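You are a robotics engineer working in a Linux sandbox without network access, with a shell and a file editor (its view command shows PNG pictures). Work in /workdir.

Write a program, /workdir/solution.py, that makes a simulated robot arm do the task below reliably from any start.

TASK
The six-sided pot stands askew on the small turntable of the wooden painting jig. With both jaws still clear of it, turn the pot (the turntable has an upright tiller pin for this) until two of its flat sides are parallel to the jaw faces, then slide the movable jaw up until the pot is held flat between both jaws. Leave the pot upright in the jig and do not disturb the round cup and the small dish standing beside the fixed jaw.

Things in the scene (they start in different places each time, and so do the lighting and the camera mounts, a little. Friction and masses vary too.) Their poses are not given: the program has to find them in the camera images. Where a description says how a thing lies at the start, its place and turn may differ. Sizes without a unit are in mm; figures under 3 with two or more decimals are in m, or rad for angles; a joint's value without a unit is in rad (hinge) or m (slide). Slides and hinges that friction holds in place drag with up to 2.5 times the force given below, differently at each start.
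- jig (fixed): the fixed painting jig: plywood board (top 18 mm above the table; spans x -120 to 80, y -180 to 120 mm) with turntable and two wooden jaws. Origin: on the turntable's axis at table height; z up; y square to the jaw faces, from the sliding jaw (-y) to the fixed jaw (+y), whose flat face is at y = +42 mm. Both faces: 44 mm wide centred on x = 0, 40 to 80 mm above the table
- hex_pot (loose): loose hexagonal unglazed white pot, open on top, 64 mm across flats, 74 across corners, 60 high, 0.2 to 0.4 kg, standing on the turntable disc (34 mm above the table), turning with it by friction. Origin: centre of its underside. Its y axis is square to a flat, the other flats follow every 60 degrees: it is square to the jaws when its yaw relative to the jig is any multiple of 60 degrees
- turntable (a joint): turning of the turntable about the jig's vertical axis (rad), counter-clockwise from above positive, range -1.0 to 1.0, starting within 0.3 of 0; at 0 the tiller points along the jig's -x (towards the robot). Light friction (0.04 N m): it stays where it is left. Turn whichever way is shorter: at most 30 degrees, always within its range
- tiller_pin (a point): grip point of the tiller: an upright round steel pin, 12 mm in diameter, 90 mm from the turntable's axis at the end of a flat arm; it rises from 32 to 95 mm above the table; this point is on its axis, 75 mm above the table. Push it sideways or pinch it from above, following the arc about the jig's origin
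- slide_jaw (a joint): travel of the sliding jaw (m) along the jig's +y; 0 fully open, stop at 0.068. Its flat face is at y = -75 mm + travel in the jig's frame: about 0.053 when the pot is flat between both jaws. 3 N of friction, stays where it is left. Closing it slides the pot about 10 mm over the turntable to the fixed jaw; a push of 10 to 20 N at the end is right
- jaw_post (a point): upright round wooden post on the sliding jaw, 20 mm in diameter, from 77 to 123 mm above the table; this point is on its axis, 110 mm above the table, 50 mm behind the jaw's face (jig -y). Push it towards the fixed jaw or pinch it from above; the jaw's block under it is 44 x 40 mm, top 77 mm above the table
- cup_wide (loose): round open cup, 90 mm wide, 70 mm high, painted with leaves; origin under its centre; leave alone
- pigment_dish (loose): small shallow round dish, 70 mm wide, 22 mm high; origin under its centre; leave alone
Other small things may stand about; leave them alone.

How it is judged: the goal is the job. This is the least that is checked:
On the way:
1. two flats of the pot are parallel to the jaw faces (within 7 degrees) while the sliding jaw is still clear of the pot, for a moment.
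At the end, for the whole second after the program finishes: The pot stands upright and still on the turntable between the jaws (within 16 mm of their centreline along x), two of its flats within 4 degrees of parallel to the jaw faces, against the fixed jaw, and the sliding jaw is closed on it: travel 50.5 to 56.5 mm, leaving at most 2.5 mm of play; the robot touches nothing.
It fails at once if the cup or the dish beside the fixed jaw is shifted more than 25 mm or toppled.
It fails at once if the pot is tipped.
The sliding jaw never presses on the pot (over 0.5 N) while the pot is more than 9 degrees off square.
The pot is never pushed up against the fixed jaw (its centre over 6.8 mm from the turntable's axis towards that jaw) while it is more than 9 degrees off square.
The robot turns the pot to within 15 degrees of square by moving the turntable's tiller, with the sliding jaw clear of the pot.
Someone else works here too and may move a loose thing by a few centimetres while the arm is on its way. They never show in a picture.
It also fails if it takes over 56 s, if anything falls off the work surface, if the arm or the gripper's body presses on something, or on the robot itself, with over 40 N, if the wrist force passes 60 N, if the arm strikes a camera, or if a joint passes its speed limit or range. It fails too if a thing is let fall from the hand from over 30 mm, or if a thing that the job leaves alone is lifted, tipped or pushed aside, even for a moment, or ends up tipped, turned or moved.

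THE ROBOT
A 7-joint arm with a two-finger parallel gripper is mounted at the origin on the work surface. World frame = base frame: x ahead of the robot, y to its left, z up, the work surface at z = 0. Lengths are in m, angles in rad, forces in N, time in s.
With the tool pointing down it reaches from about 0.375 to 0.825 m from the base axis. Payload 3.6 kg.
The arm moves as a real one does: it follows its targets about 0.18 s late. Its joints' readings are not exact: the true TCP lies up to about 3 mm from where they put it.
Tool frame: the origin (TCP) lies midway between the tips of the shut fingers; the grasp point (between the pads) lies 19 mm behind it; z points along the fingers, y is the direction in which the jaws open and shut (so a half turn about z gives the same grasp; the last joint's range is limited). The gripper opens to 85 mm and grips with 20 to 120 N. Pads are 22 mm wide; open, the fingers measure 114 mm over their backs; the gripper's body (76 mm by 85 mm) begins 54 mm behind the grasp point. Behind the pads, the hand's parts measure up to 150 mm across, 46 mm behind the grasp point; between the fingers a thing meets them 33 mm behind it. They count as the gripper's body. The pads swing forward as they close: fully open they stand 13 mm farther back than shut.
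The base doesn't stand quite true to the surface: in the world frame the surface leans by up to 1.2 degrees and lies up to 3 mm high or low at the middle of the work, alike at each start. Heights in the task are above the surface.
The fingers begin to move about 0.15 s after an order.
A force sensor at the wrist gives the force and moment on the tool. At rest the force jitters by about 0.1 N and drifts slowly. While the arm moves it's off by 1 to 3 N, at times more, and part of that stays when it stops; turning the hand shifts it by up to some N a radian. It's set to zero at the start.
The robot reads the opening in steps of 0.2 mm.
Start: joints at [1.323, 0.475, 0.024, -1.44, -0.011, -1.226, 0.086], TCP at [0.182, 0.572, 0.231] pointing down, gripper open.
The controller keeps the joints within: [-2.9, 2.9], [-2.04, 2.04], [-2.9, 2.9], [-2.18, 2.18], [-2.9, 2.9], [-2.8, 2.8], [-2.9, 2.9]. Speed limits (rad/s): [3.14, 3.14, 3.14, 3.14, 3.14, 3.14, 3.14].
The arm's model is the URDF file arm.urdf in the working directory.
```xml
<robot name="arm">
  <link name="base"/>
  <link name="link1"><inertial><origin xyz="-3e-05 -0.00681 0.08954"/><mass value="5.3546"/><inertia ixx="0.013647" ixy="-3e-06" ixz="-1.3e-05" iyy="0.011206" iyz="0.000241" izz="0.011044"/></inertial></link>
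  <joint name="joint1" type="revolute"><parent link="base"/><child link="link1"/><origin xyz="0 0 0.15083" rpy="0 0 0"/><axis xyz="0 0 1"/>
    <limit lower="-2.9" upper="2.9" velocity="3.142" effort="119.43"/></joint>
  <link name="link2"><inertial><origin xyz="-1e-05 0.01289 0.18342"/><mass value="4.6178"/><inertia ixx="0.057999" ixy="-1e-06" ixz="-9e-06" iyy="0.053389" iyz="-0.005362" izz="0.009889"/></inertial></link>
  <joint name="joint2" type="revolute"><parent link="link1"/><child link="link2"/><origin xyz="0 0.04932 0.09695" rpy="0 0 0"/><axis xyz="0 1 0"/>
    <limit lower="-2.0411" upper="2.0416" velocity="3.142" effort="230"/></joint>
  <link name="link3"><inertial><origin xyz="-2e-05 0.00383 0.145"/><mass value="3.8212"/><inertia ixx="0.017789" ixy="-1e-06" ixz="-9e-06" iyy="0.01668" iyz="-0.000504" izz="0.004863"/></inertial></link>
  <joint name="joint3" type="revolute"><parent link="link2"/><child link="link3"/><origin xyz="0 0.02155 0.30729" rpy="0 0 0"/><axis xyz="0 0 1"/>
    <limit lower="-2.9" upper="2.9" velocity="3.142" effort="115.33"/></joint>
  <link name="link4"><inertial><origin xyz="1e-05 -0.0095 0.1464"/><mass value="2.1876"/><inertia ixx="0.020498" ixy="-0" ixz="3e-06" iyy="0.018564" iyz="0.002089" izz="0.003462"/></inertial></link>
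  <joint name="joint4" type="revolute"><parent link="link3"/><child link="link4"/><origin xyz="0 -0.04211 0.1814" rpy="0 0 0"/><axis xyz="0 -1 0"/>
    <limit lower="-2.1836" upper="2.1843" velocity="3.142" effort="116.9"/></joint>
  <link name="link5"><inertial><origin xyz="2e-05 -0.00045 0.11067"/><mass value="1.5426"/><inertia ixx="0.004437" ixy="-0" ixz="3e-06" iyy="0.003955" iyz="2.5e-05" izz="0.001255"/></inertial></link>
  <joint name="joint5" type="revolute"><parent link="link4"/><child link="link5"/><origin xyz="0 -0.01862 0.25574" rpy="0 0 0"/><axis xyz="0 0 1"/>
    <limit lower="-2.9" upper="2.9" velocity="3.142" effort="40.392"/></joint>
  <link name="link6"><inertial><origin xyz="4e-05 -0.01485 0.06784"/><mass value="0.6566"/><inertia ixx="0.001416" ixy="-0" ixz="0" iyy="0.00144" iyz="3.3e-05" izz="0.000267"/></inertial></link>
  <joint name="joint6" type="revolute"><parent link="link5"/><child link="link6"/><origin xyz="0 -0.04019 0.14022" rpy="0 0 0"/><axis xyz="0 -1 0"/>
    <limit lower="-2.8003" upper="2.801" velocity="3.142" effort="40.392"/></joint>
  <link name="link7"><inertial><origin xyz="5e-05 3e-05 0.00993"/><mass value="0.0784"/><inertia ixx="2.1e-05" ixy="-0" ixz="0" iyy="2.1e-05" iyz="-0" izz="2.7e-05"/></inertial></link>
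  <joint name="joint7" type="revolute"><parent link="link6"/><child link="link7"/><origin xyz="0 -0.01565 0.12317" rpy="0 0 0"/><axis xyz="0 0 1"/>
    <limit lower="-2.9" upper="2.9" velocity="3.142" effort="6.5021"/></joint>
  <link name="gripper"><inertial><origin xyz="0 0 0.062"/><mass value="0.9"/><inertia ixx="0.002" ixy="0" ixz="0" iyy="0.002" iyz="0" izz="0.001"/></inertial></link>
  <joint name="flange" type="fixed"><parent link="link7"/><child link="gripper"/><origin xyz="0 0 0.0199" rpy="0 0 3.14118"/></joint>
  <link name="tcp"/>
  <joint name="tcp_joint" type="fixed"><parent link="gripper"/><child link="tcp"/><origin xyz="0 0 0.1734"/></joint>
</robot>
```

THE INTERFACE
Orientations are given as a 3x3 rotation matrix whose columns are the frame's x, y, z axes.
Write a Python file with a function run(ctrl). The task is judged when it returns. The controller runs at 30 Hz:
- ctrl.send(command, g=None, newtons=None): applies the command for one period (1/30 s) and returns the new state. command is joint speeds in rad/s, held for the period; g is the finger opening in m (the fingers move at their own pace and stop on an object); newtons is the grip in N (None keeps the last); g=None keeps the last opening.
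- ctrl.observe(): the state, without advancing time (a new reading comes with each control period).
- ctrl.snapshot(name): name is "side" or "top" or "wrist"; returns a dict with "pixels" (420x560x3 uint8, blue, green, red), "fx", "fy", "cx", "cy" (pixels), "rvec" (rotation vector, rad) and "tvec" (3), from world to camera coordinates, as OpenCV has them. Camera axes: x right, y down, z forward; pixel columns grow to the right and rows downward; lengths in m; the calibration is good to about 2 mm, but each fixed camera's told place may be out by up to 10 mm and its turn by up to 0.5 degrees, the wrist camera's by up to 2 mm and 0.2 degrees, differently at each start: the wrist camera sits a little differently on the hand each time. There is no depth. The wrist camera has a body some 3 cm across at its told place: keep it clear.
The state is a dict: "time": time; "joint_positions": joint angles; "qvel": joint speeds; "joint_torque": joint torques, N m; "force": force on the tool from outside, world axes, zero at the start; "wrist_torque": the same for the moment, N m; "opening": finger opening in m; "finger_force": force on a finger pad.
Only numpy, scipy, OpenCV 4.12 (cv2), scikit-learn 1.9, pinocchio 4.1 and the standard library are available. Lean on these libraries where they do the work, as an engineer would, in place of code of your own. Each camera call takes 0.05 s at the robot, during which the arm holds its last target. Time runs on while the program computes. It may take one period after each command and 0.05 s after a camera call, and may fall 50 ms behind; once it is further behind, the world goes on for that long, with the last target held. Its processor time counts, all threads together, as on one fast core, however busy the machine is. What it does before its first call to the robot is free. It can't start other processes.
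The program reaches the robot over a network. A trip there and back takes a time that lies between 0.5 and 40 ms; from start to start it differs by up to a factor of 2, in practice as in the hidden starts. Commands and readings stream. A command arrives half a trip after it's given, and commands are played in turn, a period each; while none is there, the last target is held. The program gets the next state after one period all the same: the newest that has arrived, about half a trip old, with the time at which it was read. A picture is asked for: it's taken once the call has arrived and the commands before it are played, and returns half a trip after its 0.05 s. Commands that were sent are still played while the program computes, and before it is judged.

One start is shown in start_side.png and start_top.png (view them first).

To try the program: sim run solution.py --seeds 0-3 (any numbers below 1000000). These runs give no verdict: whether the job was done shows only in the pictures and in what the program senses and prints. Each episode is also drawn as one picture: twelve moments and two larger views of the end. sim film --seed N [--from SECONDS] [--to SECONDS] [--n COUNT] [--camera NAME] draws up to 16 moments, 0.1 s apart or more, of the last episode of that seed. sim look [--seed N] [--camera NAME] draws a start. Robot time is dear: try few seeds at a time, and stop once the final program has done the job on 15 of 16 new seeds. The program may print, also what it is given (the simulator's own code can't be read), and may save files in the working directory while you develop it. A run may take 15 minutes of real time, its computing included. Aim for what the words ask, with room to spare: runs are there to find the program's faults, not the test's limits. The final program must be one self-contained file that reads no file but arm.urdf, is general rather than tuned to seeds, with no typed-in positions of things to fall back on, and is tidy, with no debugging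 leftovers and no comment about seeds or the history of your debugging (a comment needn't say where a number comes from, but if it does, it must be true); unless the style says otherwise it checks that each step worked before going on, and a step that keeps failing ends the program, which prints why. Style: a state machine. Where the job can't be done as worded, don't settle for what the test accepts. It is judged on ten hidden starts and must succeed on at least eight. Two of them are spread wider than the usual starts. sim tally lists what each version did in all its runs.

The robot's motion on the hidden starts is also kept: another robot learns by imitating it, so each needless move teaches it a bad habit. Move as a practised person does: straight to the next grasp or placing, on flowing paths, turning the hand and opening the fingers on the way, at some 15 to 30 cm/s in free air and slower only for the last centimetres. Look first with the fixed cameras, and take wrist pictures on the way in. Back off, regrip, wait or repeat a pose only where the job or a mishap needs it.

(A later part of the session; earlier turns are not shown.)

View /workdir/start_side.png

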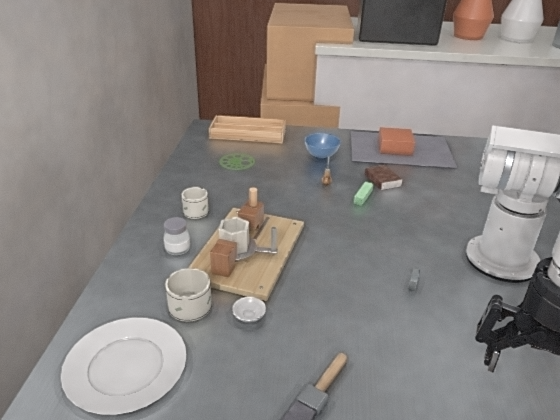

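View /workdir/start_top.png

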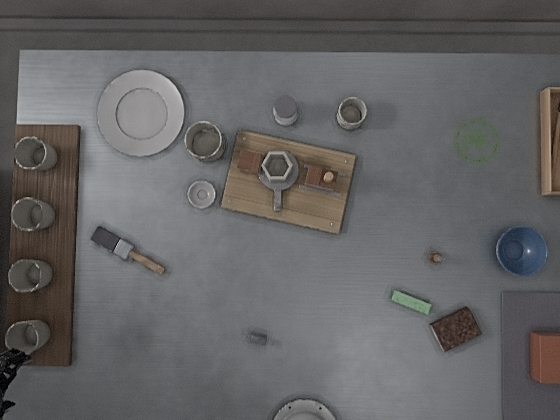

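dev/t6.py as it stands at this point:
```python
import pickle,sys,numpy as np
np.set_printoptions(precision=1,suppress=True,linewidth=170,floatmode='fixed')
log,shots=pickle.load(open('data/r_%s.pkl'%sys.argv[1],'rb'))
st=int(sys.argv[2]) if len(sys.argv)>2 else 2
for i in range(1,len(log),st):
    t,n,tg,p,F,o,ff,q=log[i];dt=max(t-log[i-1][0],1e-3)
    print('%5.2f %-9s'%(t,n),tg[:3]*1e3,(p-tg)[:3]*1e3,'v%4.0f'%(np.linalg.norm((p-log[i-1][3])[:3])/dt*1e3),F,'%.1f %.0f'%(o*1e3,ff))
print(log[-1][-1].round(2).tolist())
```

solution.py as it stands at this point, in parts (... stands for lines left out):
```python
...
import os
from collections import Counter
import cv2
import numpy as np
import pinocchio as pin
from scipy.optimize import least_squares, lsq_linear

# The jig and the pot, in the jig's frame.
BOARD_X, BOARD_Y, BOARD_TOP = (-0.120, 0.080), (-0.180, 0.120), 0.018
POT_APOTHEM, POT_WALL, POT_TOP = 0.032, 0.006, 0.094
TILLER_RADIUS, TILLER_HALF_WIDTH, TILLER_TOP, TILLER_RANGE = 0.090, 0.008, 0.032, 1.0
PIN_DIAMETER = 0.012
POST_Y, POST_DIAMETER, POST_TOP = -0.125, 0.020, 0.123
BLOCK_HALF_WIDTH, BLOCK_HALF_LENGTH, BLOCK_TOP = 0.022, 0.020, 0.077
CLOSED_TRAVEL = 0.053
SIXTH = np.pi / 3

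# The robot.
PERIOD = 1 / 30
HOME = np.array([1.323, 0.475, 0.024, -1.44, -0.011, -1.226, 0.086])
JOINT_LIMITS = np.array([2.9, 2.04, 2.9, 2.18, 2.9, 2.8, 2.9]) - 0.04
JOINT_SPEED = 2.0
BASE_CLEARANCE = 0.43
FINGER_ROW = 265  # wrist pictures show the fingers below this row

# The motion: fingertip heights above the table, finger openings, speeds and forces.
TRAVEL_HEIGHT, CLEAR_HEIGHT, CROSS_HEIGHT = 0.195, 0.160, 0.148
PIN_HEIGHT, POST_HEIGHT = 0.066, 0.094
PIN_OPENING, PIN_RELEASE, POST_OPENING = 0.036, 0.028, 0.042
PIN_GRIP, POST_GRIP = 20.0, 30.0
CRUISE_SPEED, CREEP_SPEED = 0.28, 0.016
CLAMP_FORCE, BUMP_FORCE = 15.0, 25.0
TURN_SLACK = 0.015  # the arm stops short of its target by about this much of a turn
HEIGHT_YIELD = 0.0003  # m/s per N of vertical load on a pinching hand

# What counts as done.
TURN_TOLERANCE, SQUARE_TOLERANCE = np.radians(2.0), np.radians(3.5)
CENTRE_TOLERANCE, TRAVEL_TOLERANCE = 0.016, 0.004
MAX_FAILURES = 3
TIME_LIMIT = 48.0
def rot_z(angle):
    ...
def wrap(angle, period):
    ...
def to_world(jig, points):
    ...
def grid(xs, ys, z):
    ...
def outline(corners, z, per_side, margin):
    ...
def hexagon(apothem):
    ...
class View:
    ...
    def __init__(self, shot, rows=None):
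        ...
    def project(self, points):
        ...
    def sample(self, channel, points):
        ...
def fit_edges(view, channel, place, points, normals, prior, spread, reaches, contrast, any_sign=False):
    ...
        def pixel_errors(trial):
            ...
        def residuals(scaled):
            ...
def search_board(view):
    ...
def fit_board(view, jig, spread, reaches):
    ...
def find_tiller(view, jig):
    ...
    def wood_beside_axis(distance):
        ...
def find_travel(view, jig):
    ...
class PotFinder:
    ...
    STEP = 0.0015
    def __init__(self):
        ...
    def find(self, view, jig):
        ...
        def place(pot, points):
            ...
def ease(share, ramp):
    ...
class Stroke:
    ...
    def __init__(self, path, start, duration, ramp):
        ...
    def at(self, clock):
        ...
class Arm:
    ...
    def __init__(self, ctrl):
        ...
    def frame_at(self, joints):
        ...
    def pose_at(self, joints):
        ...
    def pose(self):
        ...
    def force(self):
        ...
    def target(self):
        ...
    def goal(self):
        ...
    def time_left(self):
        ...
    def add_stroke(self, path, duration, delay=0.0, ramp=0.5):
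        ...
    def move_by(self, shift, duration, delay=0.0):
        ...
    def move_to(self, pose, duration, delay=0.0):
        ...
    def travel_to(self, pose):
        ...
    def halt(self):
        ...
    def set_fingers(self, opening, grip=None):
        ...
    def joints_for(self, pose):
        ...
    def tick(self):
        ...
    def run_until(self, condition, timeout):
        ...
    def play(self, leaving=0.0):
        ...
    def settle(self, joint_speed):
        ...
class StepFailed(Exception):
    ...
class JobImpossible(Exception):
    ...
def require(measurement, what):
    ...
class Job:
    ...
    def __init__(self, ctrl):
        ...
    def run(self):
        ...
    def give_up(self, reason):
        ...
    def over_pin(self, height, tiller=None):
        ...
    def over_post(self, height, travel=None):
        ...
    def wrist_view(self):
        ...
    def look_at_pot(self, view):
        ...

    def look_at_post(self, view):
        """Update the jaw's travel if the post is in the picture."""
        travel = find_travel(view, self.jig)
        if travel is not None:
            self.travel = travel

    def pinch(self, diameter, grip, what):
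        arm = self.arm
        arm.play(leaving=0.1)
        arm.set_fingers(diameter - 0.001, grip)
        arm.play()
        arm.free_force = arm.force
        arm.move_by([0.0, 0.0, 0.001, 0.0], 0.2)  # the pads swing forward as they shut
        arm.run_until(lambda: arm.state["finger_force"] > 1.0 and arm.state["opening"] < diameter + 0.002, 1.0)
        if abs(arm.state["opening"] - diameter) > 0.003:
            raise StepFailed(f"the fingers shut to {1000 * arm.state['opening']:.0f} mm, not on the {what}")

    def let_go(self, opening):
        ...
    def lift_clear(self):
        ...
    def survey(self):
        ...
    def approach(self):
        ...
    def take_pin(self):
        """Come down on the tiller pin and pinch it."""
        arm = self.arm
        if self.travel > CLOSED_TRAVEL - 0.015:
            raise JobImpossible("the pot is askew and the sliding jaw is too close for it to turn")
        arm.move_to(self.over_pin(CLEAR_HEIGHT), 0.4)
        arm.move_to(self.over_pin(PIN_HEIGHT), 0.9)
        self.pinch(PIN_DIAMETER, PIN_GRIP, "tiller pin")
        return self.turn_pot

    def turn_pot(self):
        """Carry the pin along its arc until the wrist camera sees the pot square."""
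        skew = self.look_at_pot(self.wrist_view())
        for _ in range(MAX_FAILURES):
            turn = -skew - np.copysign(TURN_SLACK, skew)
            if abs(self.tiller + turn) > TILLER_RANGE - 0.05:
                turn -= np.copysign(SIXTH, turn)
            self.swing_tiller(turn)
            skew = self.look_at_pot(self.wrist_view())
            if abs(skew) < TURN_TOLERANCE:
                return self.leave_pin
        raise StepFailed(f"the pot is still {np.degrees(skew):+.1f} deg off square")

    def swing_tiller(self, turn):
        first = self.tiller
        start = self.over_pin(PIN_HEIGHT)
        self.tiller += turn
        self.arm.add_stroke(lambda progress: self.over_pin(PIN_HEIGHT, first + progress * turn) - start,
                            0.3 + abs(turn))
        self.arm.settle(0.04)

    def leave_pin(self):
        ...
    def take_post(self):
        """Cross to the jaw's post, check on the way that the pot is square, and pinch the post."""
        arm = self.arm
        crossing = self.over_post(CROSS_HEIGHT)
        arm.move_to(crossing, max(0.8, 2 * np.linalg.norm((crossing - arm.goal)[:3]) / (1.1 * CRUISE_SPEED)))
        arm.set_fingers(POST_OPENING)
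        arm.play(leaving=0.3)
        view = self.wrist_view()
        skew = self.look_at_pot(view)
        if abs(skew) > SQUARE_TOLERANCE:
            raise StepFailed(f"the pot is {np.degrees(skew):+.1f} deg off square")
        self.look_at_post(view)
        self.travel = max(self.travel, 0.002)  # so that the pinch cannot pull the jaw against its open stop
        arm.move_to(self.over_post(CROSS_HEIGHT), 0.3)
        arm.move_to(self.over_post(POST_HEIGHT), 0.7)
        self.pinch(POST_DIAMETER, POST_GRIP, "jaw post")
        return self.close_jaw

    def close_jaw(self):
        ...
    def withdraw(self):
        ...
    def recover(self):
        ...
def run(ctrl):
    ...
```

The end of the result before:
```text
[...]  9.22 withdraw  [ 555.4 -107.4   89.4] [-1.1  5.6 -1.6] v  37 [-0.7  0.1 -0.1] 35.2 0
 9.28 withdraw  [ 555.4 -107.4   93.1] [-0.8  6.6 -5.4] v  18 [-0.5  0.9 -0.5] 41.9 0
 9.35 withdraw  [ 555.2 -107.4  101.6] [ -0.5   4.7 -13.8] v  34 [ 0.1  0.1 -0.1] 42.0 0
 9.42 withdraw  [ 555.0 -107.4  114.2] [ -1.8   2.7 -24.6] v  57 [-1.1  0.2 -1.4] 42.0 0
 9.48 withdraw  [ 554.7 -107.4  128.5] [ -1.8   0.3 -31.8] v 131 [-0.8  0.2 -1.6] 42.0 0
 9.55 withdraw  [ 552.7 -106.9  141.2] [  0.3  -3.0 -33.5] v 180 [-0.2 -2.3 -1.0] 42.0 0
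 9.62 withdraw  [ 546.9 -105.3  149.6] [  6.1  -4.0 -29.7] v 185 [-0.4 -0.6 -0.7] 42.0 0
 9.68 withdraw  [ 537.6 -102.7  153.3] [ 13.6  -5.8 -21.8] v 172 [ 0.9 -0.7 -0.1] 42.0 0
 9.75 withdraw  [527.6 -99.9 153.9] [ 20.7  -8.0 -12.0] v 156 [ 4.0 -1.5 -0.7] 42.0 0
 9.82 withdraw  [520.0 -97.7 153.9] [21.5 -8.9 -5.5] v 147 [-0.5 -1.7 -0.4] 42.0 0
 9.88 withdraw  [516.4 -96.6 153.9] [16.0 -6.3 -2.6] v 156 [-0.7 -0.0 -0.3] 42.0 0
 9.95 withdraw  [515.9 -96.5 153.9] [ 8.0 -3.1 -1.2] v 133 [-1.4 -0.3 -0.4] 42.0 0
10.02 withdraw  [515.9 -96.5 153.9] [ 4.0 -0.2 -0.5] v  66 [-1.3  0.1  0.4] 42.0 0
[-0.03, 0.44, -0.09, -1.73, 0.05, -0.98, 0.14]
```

```bash
cd /workdir; sed -i 's/arm.set_fingers(diameter - 0.001, grip)/arm.set_fingers(diameter - 0.0003, grip)/' solution.py
cat solution.py dev/tail.py > dev_run.py; sim run dev_run.py --seeds 2-2; python dev/t6.py 22744 | grep -E "turn_pot|leave_pin|close"
```

```text
seed 2: ran (11.4 s, 0.08 s of it while the program computed)
  peaks (forces smoothed over 0.04 s; joint_speed as a share of its limit): {'wrist_N': 16.54, 'joint_speed': 0.38}
  printed:
     0.00 survey     [ 0.5853 -0.0337  0.0006 -0.2875 -0.      0.    ] til 0.07 trav 0.0076 pot None F [0. 0. 0.]
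     2.93 approach   [ 0.5753 -0.0391 -0.0057 -0.2786  0.0028 -0.0095] til 0.055 trav 0.0088 pot [-0.003  -0.0015 -0.4379] F [-0.9  0.2 -0.1]
     4.19 take_pin   [ 0.5753 -0.0391 -0.0057 -0.2786  0.0028 -0.0095] til 0.055 trav 0.0088 pot [-0.003  -0.0015 -0.4379] F [-0.2 -0.8  1.1]
     5.24 turn_pot   [ 0.5753 -0.0391 -0.0057 -0.2786  0.0028 -0.0095] til 0.489 trav 0.0088 pot [-0.0035 -0.001  -0.0339] F [6.3 1.8 0.7]
     5.79 leave_pin  [ 0.5753 -0.0391 -0.0057 -0.2786  0.0028 -0.0095] til 0.489 trav 0.0088 pot [-0.0035 -0.001  -0.0339] F [-0.3  0.3 -1.5]
     7.32 take_post  [ 0.5753 -0.0391 -0.0057 -0.2786  0.0028 -0.0095] til 0.489 trav 0.0088 pot [-0.0025 -0.0026 -0.0424] F [0.4 6.9 4.8]
     8.98 close_jaw  [ 0.5753 -0.0391 -0.0057 -0.2786  0.0028 -0.0095] til 0.489 trav 0.0544 pot [-0.0025 -0.0026 -0.0424] F [  2.5 -16.5  -1.4]
    10.05 withdraw   [ 0.5753 -0.0391 -0.0057 -0.2786  0.0028 -0.0095] til 0.489 trav 0.0536 pot [-0.005   0.0119  0.0053] F [-0.8 -0.2  0.6]
    Done: pot +0.3 deg off square and -5.0 mm off the centreline, jaw travel 53.6 mm.
    key 22744
seed 2 drawn, picture: /workdir/pics/film_21_2.png
1 run
 4.31 turn_pot  [486.8 -19.5  60.5] [ 0.3 -0.2 -0.0] v   0 [-0.4 -0.2  1.6] 11.8 5
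 4.38 turn_pot  [486.6 -20.7  60.5] [ 0.6  1.1 -0.1] v   0 [0.0 0.4 2.9] 11.8 5
 4.44 turn_pot  [486.0 -23.7  60.6] [ 1.1  4.0 -0.1] v   1 [0.9 0.0 4.0] 11.8 6
 4.51 turn_pot  [485.3 -28.7  60.7] [ 1.8  8.8 -0.3] v   6 [0.6 0.2 8.2] 11.8 6
 4.58 turn_pot  [484.7 -35.1  60.8] [ 2.1 14.6 -0.7] v  13 [ 1.2  0.5 11.4] 11.8 6
 4.64 turn_pot  [484.7 -42.2  61.1] [ 1.5 18.2 -1.4] v  75 [-0.1  1.1 14.4] 11.8 7
 4.71 turn_pot  [485.1 -48.7  61.3] [ 0.3 19.0 -1.9] v  87 [-0.6  0.7 14.6] 11.8 7
 4.78 turn_pot  [485.8 -53.6  61.6] [-0.7 17.8 -2.2] v  94 [ 0.3  1.6 12.6] 11.8 7
 4.84 turn_pot  [486.3 -56.7  61.9] [-1.2 14.7 -2.5] v  90 [-0.2  2.5 13.9] 11.8 7
 4.91 turn_pot  [486.6 -57.9  62.1] [-1.1 10.8 -2.8] v  73 [ 4.5  1.0 10.6] 11.8 7
 4.97 turn_pot  [486.6 -58.1  62.4] [-0.6  7.5 -3.0] v  46 [4.1 1.2 7.1] 11.8 7
 5.04 turn_pot  [486.6 -58.1  62.5] [-0.3  5.5 -3.1] v  24 [4.7 1.5 4.5] 11.8 6
 5.11 turn_pot  [486.6 -58.1  62.6] [-0.2  4.7 -3.1] v  11 [5.9 1.3 2.4] 11.8 6
 5.17 turn_pot  [486.6 -58.1  62.6] [-0.1  4.3 -3.1] v   4 [6.1 1.8 1.4] 11.8 6
 5.24 turn_pot  [486.6 -58.1  62.6] [-0.1  4.1 -3.1] v   2 [6.3 1.8 0.7] 11.8 6
 5.36 leave_pin [486.6 -58.1  62.6] [-0.1  4.0 -3.1] v   0 [6.5 1.7 0.3] 11.8 6
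 5.42 leave_pin [486.6 -58.1  62.6] [-0.1  4.0 -3.1] v   0 [6.5 1.8 0.1] 11.8 6
 5.49 leave_pin [486.6 -58.1  62.6] [-3.2  3.8 -3.3] v  72 [-7.8  0.8  2.5] 17.7 0
 5.56 leave_pin [486.6 -58.1  63.2] [-2.5  3.0 -3.8] v  25 [-1.0  0.2 -0.2] 27.1 0
 5.62 leave_pin [486.6 -58.1  66.7] [-2.1  2.3 -7.1] v  13 [-0.9 -0.0 -0.3] 28.1 0
 5.69 leave_pin [486.5 -58.2  75.1] [ -2.4   1.6 -14.2] v  30 [-0.5  0.1 -0.9] 28.1 0
 5.76 leave_pin [486.4 -58.2  88.2] [ -2.2   0.6 -23.4] v  74 [-0.1 -0.5 -0.7] 28.1 0
 7.35 close_jaw [ 542.6 -150.5   88.7] [ 0.0 -0.1 -0.2] v  24 [-2.4 -2.9  2.0] 19.8 2
 7.42 close_jaw [ 543.0 -149.0   88.7] [-0.4 -1.7 -0.2] v   2 [-0.9 -3.1  0.6] 19.8 5
 7.48 close_jaw [ 543.9 -146.0   88.8] [-1.4 -4.9 -0.4] v   9 [0.9 3.7 6.1] 19.8 6
 7.55 close_jaw [ 545.2 -141.3   88.9] [-2.7 -9.5 -0.4] v   1 [-0.1 -3.0  2.8] 19.8 5
 7.62 close_jaw [ 547.0 -135.1   89.0] [ -4.3 -15.2  -0.4] v  16 [-0.3 -7.1 -5.1] 19.8 6
 7.68 close_jaw [ 549.0 -128.1   88.9] [ -5.9 -20.8  -0.2] v  26 [  1.7 -11.2  -9.4] 19.8 7
 7.75 close_jaw [ 550.9 -121.4   88.7] [ -6.5 -22.8  -0.1] v  85 [ 3.0 -9.4 -7.1] 19.8 7
 7.82 close_jaw [ 552.5 -115.9   88.6] [ -6.3 -22.4  -0.0] v  93 [ 3.7 -9.6 -3.7] 19.8 7
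 7.88 close_jaw [ 553.6 -112.1   88.6] [ -5.7 -20.2  -0.0] v  92 [  5.4 -10.6  -1.6] 19.8 7
 7.95 close_jaw [ 554.2 -109.9   88.6] [ -4.7 -17.0   0.0] v  82 [ 5.0 -9.6 -1.5] 19.8 7
 8.02 close_jaw [ 554.5 -108.7   88.6] [ -3.7 -13.9   0.0] v  62 [ 4.9 -9.0 -0.4] 19.8 7
 8.08 close_jaw [ 554.8 -107.7   88.6] [ -3.1 -12.0   0.0] v  40 [ 4.4 -8.9  0.1] 19.8 8
 8.15 close_jaw [ 555.1 -106.6   88.6] [ -2.8 -11.0   0.0] v  29 [ 4.4 -9.4  0.3] 19.8 8
 8.22 close_jaw [ 555.4 -105.6   88.6] [ -2.6 -10.6   0.0] v  21 [ 3.7 -9.3  0.3] 19.8 8
 8.28 close_jaw [ 555.7 -104.6   88.6] [ -2.6 -10.4  -0.0] v  17 [ 3.4 -9.1  0.5] 19.8 8
 8.35 close_jaw [ 556.0 -103.6   88.7] [ -2.5 -10.3  -0.0] v  17 [ 3.4 -8.9  0.8] 19.8 8
 8.42 close_jaw [ 556.3 -102.5   88.7] [ -2.5 -10.3  -0.0] v  16 [ 3.5 -9.2  0.6] 19.8 8
 8.48 close_jaw [ 556.6 -101.5   88.7] [ -2.5 -10.3  -0.1] v  16 [ 3.8 -9.3  0.3] 19.8 8
 8.55 close_jaw [ 556.9 -100.5   88.7] [ -2.5 -10.3  -0.1] v  16 [ 3.7 -9.0  0.0] 19.8 8
 8.62 close_jaw [557.2 -99.5  88.7] [ -2.5 -10.4  -0.1] v  16 [ 3.4 -9.3 -0.2] 19.8 8
 8.68 close_jaw [557.5 -98.4  88.7] [ -2.5 -10.4  -0.1] v  16 [ 3.8 -9.1  0.0] 19.8 8
 8.75 close_jaw [557.8 -97.4  88.8] [ -2.5 -10.4  -0.1] v  16 [ 3.8 -9.2 -0.4] 19.8 8
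 8.82 close_jaw [558.0 -96.5  88.8] [ -2.6 -11.0  -0.1] v   1 [  3.4 -12.6  -0.3] 19.8 8
 8.88 close_jaw [558.2 -95.9  88.8] [ -2.8 -11.5  -0.1] v   0 [  2.8 -14.7  -1.2] 19.8 9
 8.95 close_jaw [558.3 -95.7  88.7] [ -2.8 -11.7  -0.1] v   0 [  2.6 -15.9  -1.5] 19.8 10
```

```bash
cd /workdir; python - <<'E'
s=open('solution.py').read()
def rep(a,b):
    global s
    assert s.count(a)==1,a
    s=s.replace(a,b)
rep('arm.set_fingers(diameter - 0.0003, grip)','arm.set_fingers(diameter - SQUEEZE, GRIP)')
rep('def pinch(self, diameter, grip, what)','def pinch(self, diameter, what)')
rep('PIN_DIAMETER, PIN_GRIP,','PIN_DIAMETER,');rep('POST_DIAMETER, POST_GRIP,','POST_DIAMETER,')
rep('PIN_GRIP, POST_GRIP = 20.0, 30.0','GRIP, SQUEEZE, PIN_PLAY = 30.0, 0.0006, 0.0005')
rep('''        arm.run_until(lambda: arm.state["finger_force"] > 1.0 and arm.state["opening"] < diameter + 0.002, 1.0)
        if abs(arm.state["opening"] - diameter) > 0.003:
            raise StepFailed(f"the fingers shut to {1000 * arm.state['opening']:.0f} mm, not on the {what}")
''','''        if not arm.run_until(lambda: arm.state["finger_force"] > 2.0 and arm.state["opening"] < diameter + 0.001, 1.0):
            raise StepFailed(f"the fingers did not shut on the {what}")
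''')
rep('''"tiller pin")
''','''"tiller pin")
        arm.set_fingers(PIN_DIAMETER + PIN_PLAY)  # guided rather than clamped, the pin cannot bind
        arm.tick()
''')
rep('TURN_SLACK = 0.015','TURN_SLACK = 0.028')
rep('''            turn = -skew - np.copysign(TURN_SLACK, skew)
            if abs(self.tiller + turn) > TILLER_RANGE - 0.05:
                turn -= np.copysign(SIXTH, turn)
            self.swing_tiller(turn)
''','''            self.swing_tiller(-skew)
''')
rep('''        first = self.tiller
        start = self.over_pin(PIN_HEIGHT)
        self.tiller += turn
        self.arm.add_stroke(lambda progress: self.over_pin(PIN_HEIGHT, first + progress * turn) - start,
                            0.3 + abs(turn))
''','''        x, y, _ = rot_z(-self.jig[3]) @ (self.arm.pose[:3] - to_world(self.jig, [0.0, 0.0, PIN_HEIGHT]))
        present = np.arctan2(-y, -x)
        if abs(present + turn) > TILLER_RANGE - 2 * TURN_SLACK:
            turn -= np.copysign(SIXTH, turn)
        first, start = self.tiller, self.over_pin(PIN_HEIGHT)
        self.tiller = present + turn + np.copysign(TURN_SLACK, turn)
        sweep = self.tiller - first
        self.arm.add_stroke(lambda progress: self.over_pin(PIN_HEIGHT, first + progress * sweep) - start,
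                            0.3 + abs(sweep))
''')
open('solution.py','w').write(s)
E
cat solution.py dev/tail.py > dev_run.py; sim run dev_run.py --seeds 2-2;sim run dev_run.py --seeds 8-11; python dev/t6.py 22744 | grep -E "turn_pot|leave_pin"
```

```text
seed 2: ran (11.57 s, 0.08 s of it while the program computed)
  peaks (forces smoothed over 0.04 s; joint_speed as a share of its limit): {'wrist_N': 16.66, 'joint_speed': 0.38}
  printed:
     0.00 survey     [ 0.5853 -0.0337  0.0006 -0.2875 -0.      0.    ] til 0.07 trav 0.0076 pot None F [0. 0. 0.]
     2.93 approach   [ 0.5753 -0.0391 -0.0057 -0.2786  0.0028 -0.0095] til 0.055 trav 0.0088 pot [-0.003  -0.0015 -0.4379] F [-0.9  0.2 -0.1]
     4.19 take_pin   [ 0.5753 -0.0391 -0.0057 -0.2786  0.0028 -0.0095] til 0.055 trav 0.0088 pot [-0.003  -0.0015 -0.4379] F [-0.4 -0.5  1.4]
     5.28 turn_pot   [ 0.5753 -0.0391 -0.0057 -0.2786  0.0028 -0.0095] til 0.506 trav 0.0088 pot [-0.0032 -0.0013  0.019 ] F [-0.7  0.3 -0.5]
     5.83 leave_pin  [ 0.5753 -0.0391 -0.0057 -0.2786  0.0028 -0.0095] til 0.506 trav 0.0088 pot [-0.0032 -0.0013  0.019 ] F [-0.4 -0.2 -1.2]
     7.38 take_post  [ 0.5753 -0.0391 -0.0057 -0.2786  0.0028 -0.0095] til 0.506 trav 0.0088 pot [-0.0022 -0.0027  0.01  ] F [-1.6 -2.8  3. ]
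     9.15 close_jaw  [ 0.5753 -0.0391 -0.0057 -0.2786  0.0028 -0.0095] til 0.506 trav 0.0543 pot [-0.0022 -0.0027  0.01  ] F [  2.5 -16.7  -1.1]
    10.22 withdraw   [ 0.5753 -0.0391 -0.0057 -0.2786  0.0028 -0.0095] til 0.506 trav 0.0536 pot [-0.0032  0.0119  0.0052] F [-0.9 -0.4  0.1]
    Done: pot +0.3 deg off square and -3.2 mm off the centreline, jaw travel 53.6 mm.
    key 22744
seed 2 drawn, picture: /workdir/pics/film_22_2.png
1 run
seed 8: ran (11.22 s, 0.07 s of it while the program computed)
  peaks (forces smoothed over 0.04 s; joint_speed as a share of its limit): {'wrist_N': 18.47, 'joint_speed': 0.46}
  printed:
     0.00 survey     [ 0.6007  0.2009 -0.0007  0.1979 -0.     -0.    ] til 0.225 trav 0.0052 pot None F [0. 0. 0.]
     2.42 approach   [ 0.6001  0.2028 -0.0048  0.2075  0.0034 -0.0056] til 0.21 trav 0.0052 pot [-0.0017  0.0012  0.5101] F [ 0.5  0.5 -0.3]
     3.67 take_pin   [ 0.6001  0.2028 -0.0048  0.2075  0.0034 -0.0056] til 0.21 trav 0.0052 pot [-0.0017  0.0012  0.5101] F [-0.6  1.1  0.9]
     4.89 turn_pot   [ 0.6001  0.2028 -0.0048  0.2075  0.0034 -0.0056] til 0.767 trav 0.0052 pot [-0.0031  0.0019  0.0203] F [-1.3  0.3 -0.5]
     5.44 leave_pin  [ 0.6001  0.2028 -0.0048  0.2075  0.0034 -0.0056] til 0.767 trav 0.0052 pot [-0.0031  0.0019  0.0203] F [-0.5  0.2 -1.6]
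     7.00 take_post  [ 0.6001  0.2028 -0.0048  0.2075  0.0034 -0.0056] til 0.767 trav 0.0052 pot [-0.002   0.0009  0.0283] F [ 0.1 -1.   1.9]
     8.77 close_jaw  [ 0.6001  0.2028 -0.0048  0.2075  0.0034 -0.0056] til 0.767 trav 0.0544 pot [-0.002   0.0009  0.0283] F [ 11.  -11.5  -5.7]
     9.87 withdraw   [ 0.6001  0.2028 -0.0048  0.2075  0.0034 -0.0056] til 0.767 trav 0.0544 pot [-0.0022  0.0126  0.0076] F [-0.9  0.9  0.1]
    Done: pot +0.4 deg off square and -2.2 mm off the centreline, jaw travel 54.4 mm.
    key 6970
seed 9: ran (13.18 s)
  peaks (forces smoothed over 0.04 s; joint_speed as a share of its limit): {'wrist_N': 19.37, 'joint_speed': 0.44}
  printed:
     0.00 survey     [ 0.5262 -0.1156 -0.0015  0.1901  0.     -0.    ] til 0.125 trav 0.014 pot None F [0. 0. 0.]
     3.18 approach   [ 0.5179 -0.1242 -0.0054  0.2018  0.0033 -0.0066] til 0.12 trav 0.012 pot [0.0006 0.0041 0.4921] F [-0.3 -0.9 -0.3]
     4.44 take_pin   [ 0.5179 -0.1242 -0.0054  0.2018  0.0033 -0.0066] til 0.12 trav 0.012 pot [0.0006 0.0041 0.4921] F [-1.2 -0.4  1.1]
     6.89 turn_pot   [ 0.5179 -0.1242 -0.0054  0.2018  0.0033 -0.0066] til -0.409 trav 0.012 pot [ 0.001   0.0046 -0.0062] F [-1.2 -1.  -0.9]
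     7.45 leave_pin  [ 0.5179 -0.1242 -0.0054  0.2018  0.0033 -0.0066] til -0.409 trav 0.012 pot [ 0.001   0.0046 -0.0062] F [-1.3 -0.3 -0.8]
     9.30 take_post  [ 0.5179 -0.1242 -0.0054  0.2018  0.0033 -0.0066] til -0.409 trav 0.012 pot [ 0.0003  0.0024 -0.0149] F [-2.2 -2.8  0.4]
    10.77 close_jaw  [ 0.5179 -0.1242 -0.0054  0.2018  0.0033 -0.0066] til -0.409 trav 0.0556 pot [ 0.0003  0.0024 -0.0149] F [ 10.1 -13.8  -8.9]
    11.83 withdraw   [ 0.5179 -0.1242 -0.0054  0.2018  0.0033 -0.0066] til -0.409 trav 0.054 pot [-0.0011  0.0124  0.0071] F [-0.8  0.   0.3]
    Done: pot +0.4 deg off square and -1.1 mm off the centreline, jaw travel 54.0 mm.
    key 55357
seed 10: ran (11.17 s, 0.06 s of it while the program computed)
  peaks (forces smoothed over 0.04 s; joint_speed as a share of its limit): {'wrist_N': 19.53, 'joint_speed': 0.31}
  printed:
     0.00 survey     [ 0.5383 -0.1122 -0.0028 -0.251   0.     -0.    ] til 0.02 trav 0.0012 pot None F [0. 0. 0.]
     3.08 approach   [ 0.5391 -0.1144 -0.0074 -0.2339  0.0023 -0.0063] til 0.005 trav 0.0004 pot [ 0.0002  0.0026 -0.2664] F [ 1.  -0.2 -0.4]
     4.33 take_pin   [ 0.5391 -0.1144 -0.0074 -0.2339  0.0023 -0.0063] til 0.005 trav 0.0004 pot [ 0.0002  0.0026 -0.2664] F [-0.2 -0.2  1. ]
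     5.28 turn_pot   [ 0.5391 -0.1144 -0.0074 -0.2339  0.0023 -0.0063] til 0.318 trav 0.0004 pot [-0.0021  0.0027  0.0242] F [-0.3  1.  -1. ]
     5.84 leave_pin  [ 0.5391 -0.1144 -0.0074 -0.2339  0.0023 -0.0063] til 0.318 trav 0.0004 pot [-0.0021  0.0027  0.0242] F [-0.1  0.1 -1.7]
     7.42 take_post  [ 0.5391 -0.1144 -0.0074 -0.2339  0.0023 -0.0063] til 0.318 trav 0.002 pot [-0.0026  0.0022  0.0296] F [-0.5 -2.5  2.6]
     8.76 close_jaw  [ 0.5391 -0.1144 -0.0074 -0.2339  0.0023 -0.0063] til 0.318 trav 0.0508 pot [-0.0026  0.0022  0.0296] F [  6.3 -17.1  -5.7]
     9.82 withdraw   [ 0.5391 -0.1144 -0.0074 -0.2339  0.0023 -0.0063] til 0.318 trav 0.0516 pot [-0.0019  0.01   -0.0005] F [-0.8  0.4  0. ]
    Done: pot -0.0 deg off square and -1.9 mm off the centreline, jaw travel 51.6 mm.
    key 14911
seed 11: ran (13.94 s, 0.05 s of it while the program computed)
  peaks (forces smoothed over 0.04 s; joint_speed as a share of its limit): {'wrist_N': 21.53, 'joint_speed': 0.41}
  printed:
     0.00 survey     [ 0.5029 -0.0599 -0.0024 -0.3277  0.     -0.    ] til -0.205 trav 0.0128 pot None F [0. 0. 0.]
     2.80 approach   [ 0.513  -0.0634 -0.0074 -0.3228  0.0017 -0.0039] til -0.21 trav 0.0128 pot [-0.0039  0.0009 -0.4442] F [ 1.3 -1.4  0.7]
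     4.06 take_pin   [ 0.513  -0.0634 -0.0074 -0.3228  0.0017 -0.0039] til -0.21 trav 0.0128 pot [-0.0039  0.0009 -0.4442] F [-0.2  0.5  1.6]
     5.14 turn_pot   [ 0.513  -0.0634 -0.0074 -0.3228  0.0017 -0.0039] til 0.25 trav 0.0128 pot [-0.0045 -0.0006  0.0278] F [-0.9  1.6 -0.9]
     5.70 leave_pin  [ 0.513  -0.0634 -0.0074 -0.3228  0.0017 -0.0039] til 0.25 trav 0.0128 pot [-0.0045 -0.0006  0.0278] F [-1.4 -0.6 -1.5]
     6.23 take_post  [ 0.513  -0.0634 -0.0074 -0.3228  0.0017 -0.0039] til 0.25 trav 0.0128 pot [-0.0045 -0.0006  0.0278] F [-0.5  0.1 -0.4]
    take_post: could not see the pot
     7.42 recover    [ 0.513  -0.0634 -0.0074 -0.3228  0.0017 -0.0039] til 0.25 trav 0.0128 pot [-0.0045 -0.0006  0.0278] F [-0.6  0.2 -0.2]
     8.45 approach   [ 0.5108 -0.0615 -0.0077 -0.3175  0.0011 -0.0086] til 0.27 trav 0.012 pot [-0.0022 -0.002   0.0342] F [-1.2  0.2  0.1]
    10.06 take_post  [ 0.5108 -0.0615 -0.0077 -0.3175  0.0011 -0.0086] til 0.27 trav 0.01 pot [ 0.0015 -0.0065  0.027 ] F [-1.6 -2.4  2.9]
    11.53 close_jaw  [ 0.5108 -0.0615 -0.0077 -0.3175  0.0011 -0.0086] til 0.27 trav 0.0536 pot [ 0.0015 -0.0065  0.027 ] F [  6.7 -18.9  -7.2]
    12.59 withdraw   [ 0.5108 -0.0615 -0.0077 -0.3175  0.0011 -0.0086] til 0.27 trav 0.0532 pot [-0.0022  0.0111 -0.0008] F [-0.6  0.2  0.5]
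    Done: pot -0.0 deg off square and -2.2 mm off the centreline, jaw travel 53.2 mm.
    key 55289
seed 8 drawn, picture: /workdir/pics/film_26_8.png
seed 9 drawn, picture: /workdir/pics/film_26_9.png
seed 10 drawn, picture: /workdir/pics/film_26_10.png
seed 11 drawn, picture: /workdir/pics/film_26_11.png
4 run
 4.31 turn_pot  [486.8 -19.5  60.5] [ 0.3 -0.2 -0.0] v   0 [-0.6 -0.2  2.1] 11.6 11
 4.38 turn_pot  [486.6 -20.7  60.5] [ 0.3  1.0 -0.2] v   7 [-0.7 -0.1  0.1] 12.6 0
 4.44 turn_pot  [486.0 -23.6  60.5] [ 0.7  3.7 -0.3] v   4 [0.1 0.7 0.8] 12.6 0
 4.51 turn_pot  [485.3 -28.5  60.5] [ 1.1  8.5 -0.5] v   8 [-0.1  0.8  0.8] 12.6 0
 4.58 turn_pot  [484.7 -34.9  60.5] [ 0.9 15.1 -1.0] v  16 [0.0 0.8 0.6] 12.6 0
 4.64 turn_pot  [484.7 -42.1  60.5] [ 0.3 18.9 -1.6] v  77 [-0.3  1.0  1.8] 12.6 1
 4.71 turn_pot  [485.1 -48.8  60.5] [-0.8 19.9 -2.1] v  88 [-0.7  0.6  1.9] 12.6 1
 4.78 turn_pot  [485.9 -54.2  60.6] [-2.0 19.0 -2.3] v  97 [0.3 1.2 0.9] 12.6 1
 4.84 turn_pot  [486.5 -57.6  60.6] [-2.6 16.0 -2.5] v  94 [-0.2  2.1  0.9] 12.6 1
 4.91 turn_pot  [486.9 -59.2  60.6] [-3.0 12.1 -2.7] v  80 [-0.0  0.5 -0.4] 12.6 1
 4.97 turn_pot  [487.0 -59.6  60.6] [-3.3  7.8 -2.8] v  67 [-0.2  0.6 -0.9] 12.6 0
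 5.04 turn_pot  [487.0 -59.6  60.6] [-3.3  4.0 -2.7] v  54 [-0.6  0.9 -0.7] 12.6 0
 5.11 turn_pot  [487.0 -59.6  60.6] [-3.2  1.1 -2.5] v  41 [ 0.2  0.2 -1.3] 12.6 0
 5.17 turn_pot  [487.0 -59.6  60.5] [-3.1  0.1 -2.2] v   4 [-0.8  0.5 -0.8] 12.6 0
 5.24 turn_pot  [487.0 -59.6  60.5] [-3.1  0.1 -1.9] v   4 [-0.7  0.5 -0.9] 12.6 0
 5.36 leave_pin [487.0 -59.6  60.5] [-2.8  0.1 -1.6] v   4 [-1.3  0.5 -0.4] 12.6 0
 5.42 leave_pin [487.0 -59.6  60.5] [-2.5  0.2 -1.4] v   5 [-1.3  0.6 -0.3] 12.6 0
 5.49 leave_pin [487.0 -59.6  60.5] [-2.1  0.3 -1.3] v   8 [-0.8  0.1 -0.2] 14.0 0
 5.56 leave_pin [487.0 -59.6  60.6] [-0.9  0.0 -1.2] v  21 [-1.1  0.2  0.2] 23.4 0
 5.62 leave_pin [486.9 -59.6  62.4] [ 0.1 -0.2 -2.9] v   6 [-0.5 -0.2 -0.1] 27.9 0
 5.69 leave_pin [486.9 -59.6  68.4] [ 0.3 -0.3 -8.7] v  10 [-0.2  0.1 -0.8] 28.1 0
 5.76 leave_pin [486.8 -59.6  79.6] [  0.2  -0.6 -17.7] v  43 [-0.2 -0.4 -0.7] 28.1 0
 5.83 leave_pin [486.6 -59.7  94.7] [ -0.1  -1.1 -27.4] v  97 [-0.4 -0.2 -1.2] 28.1 0
```

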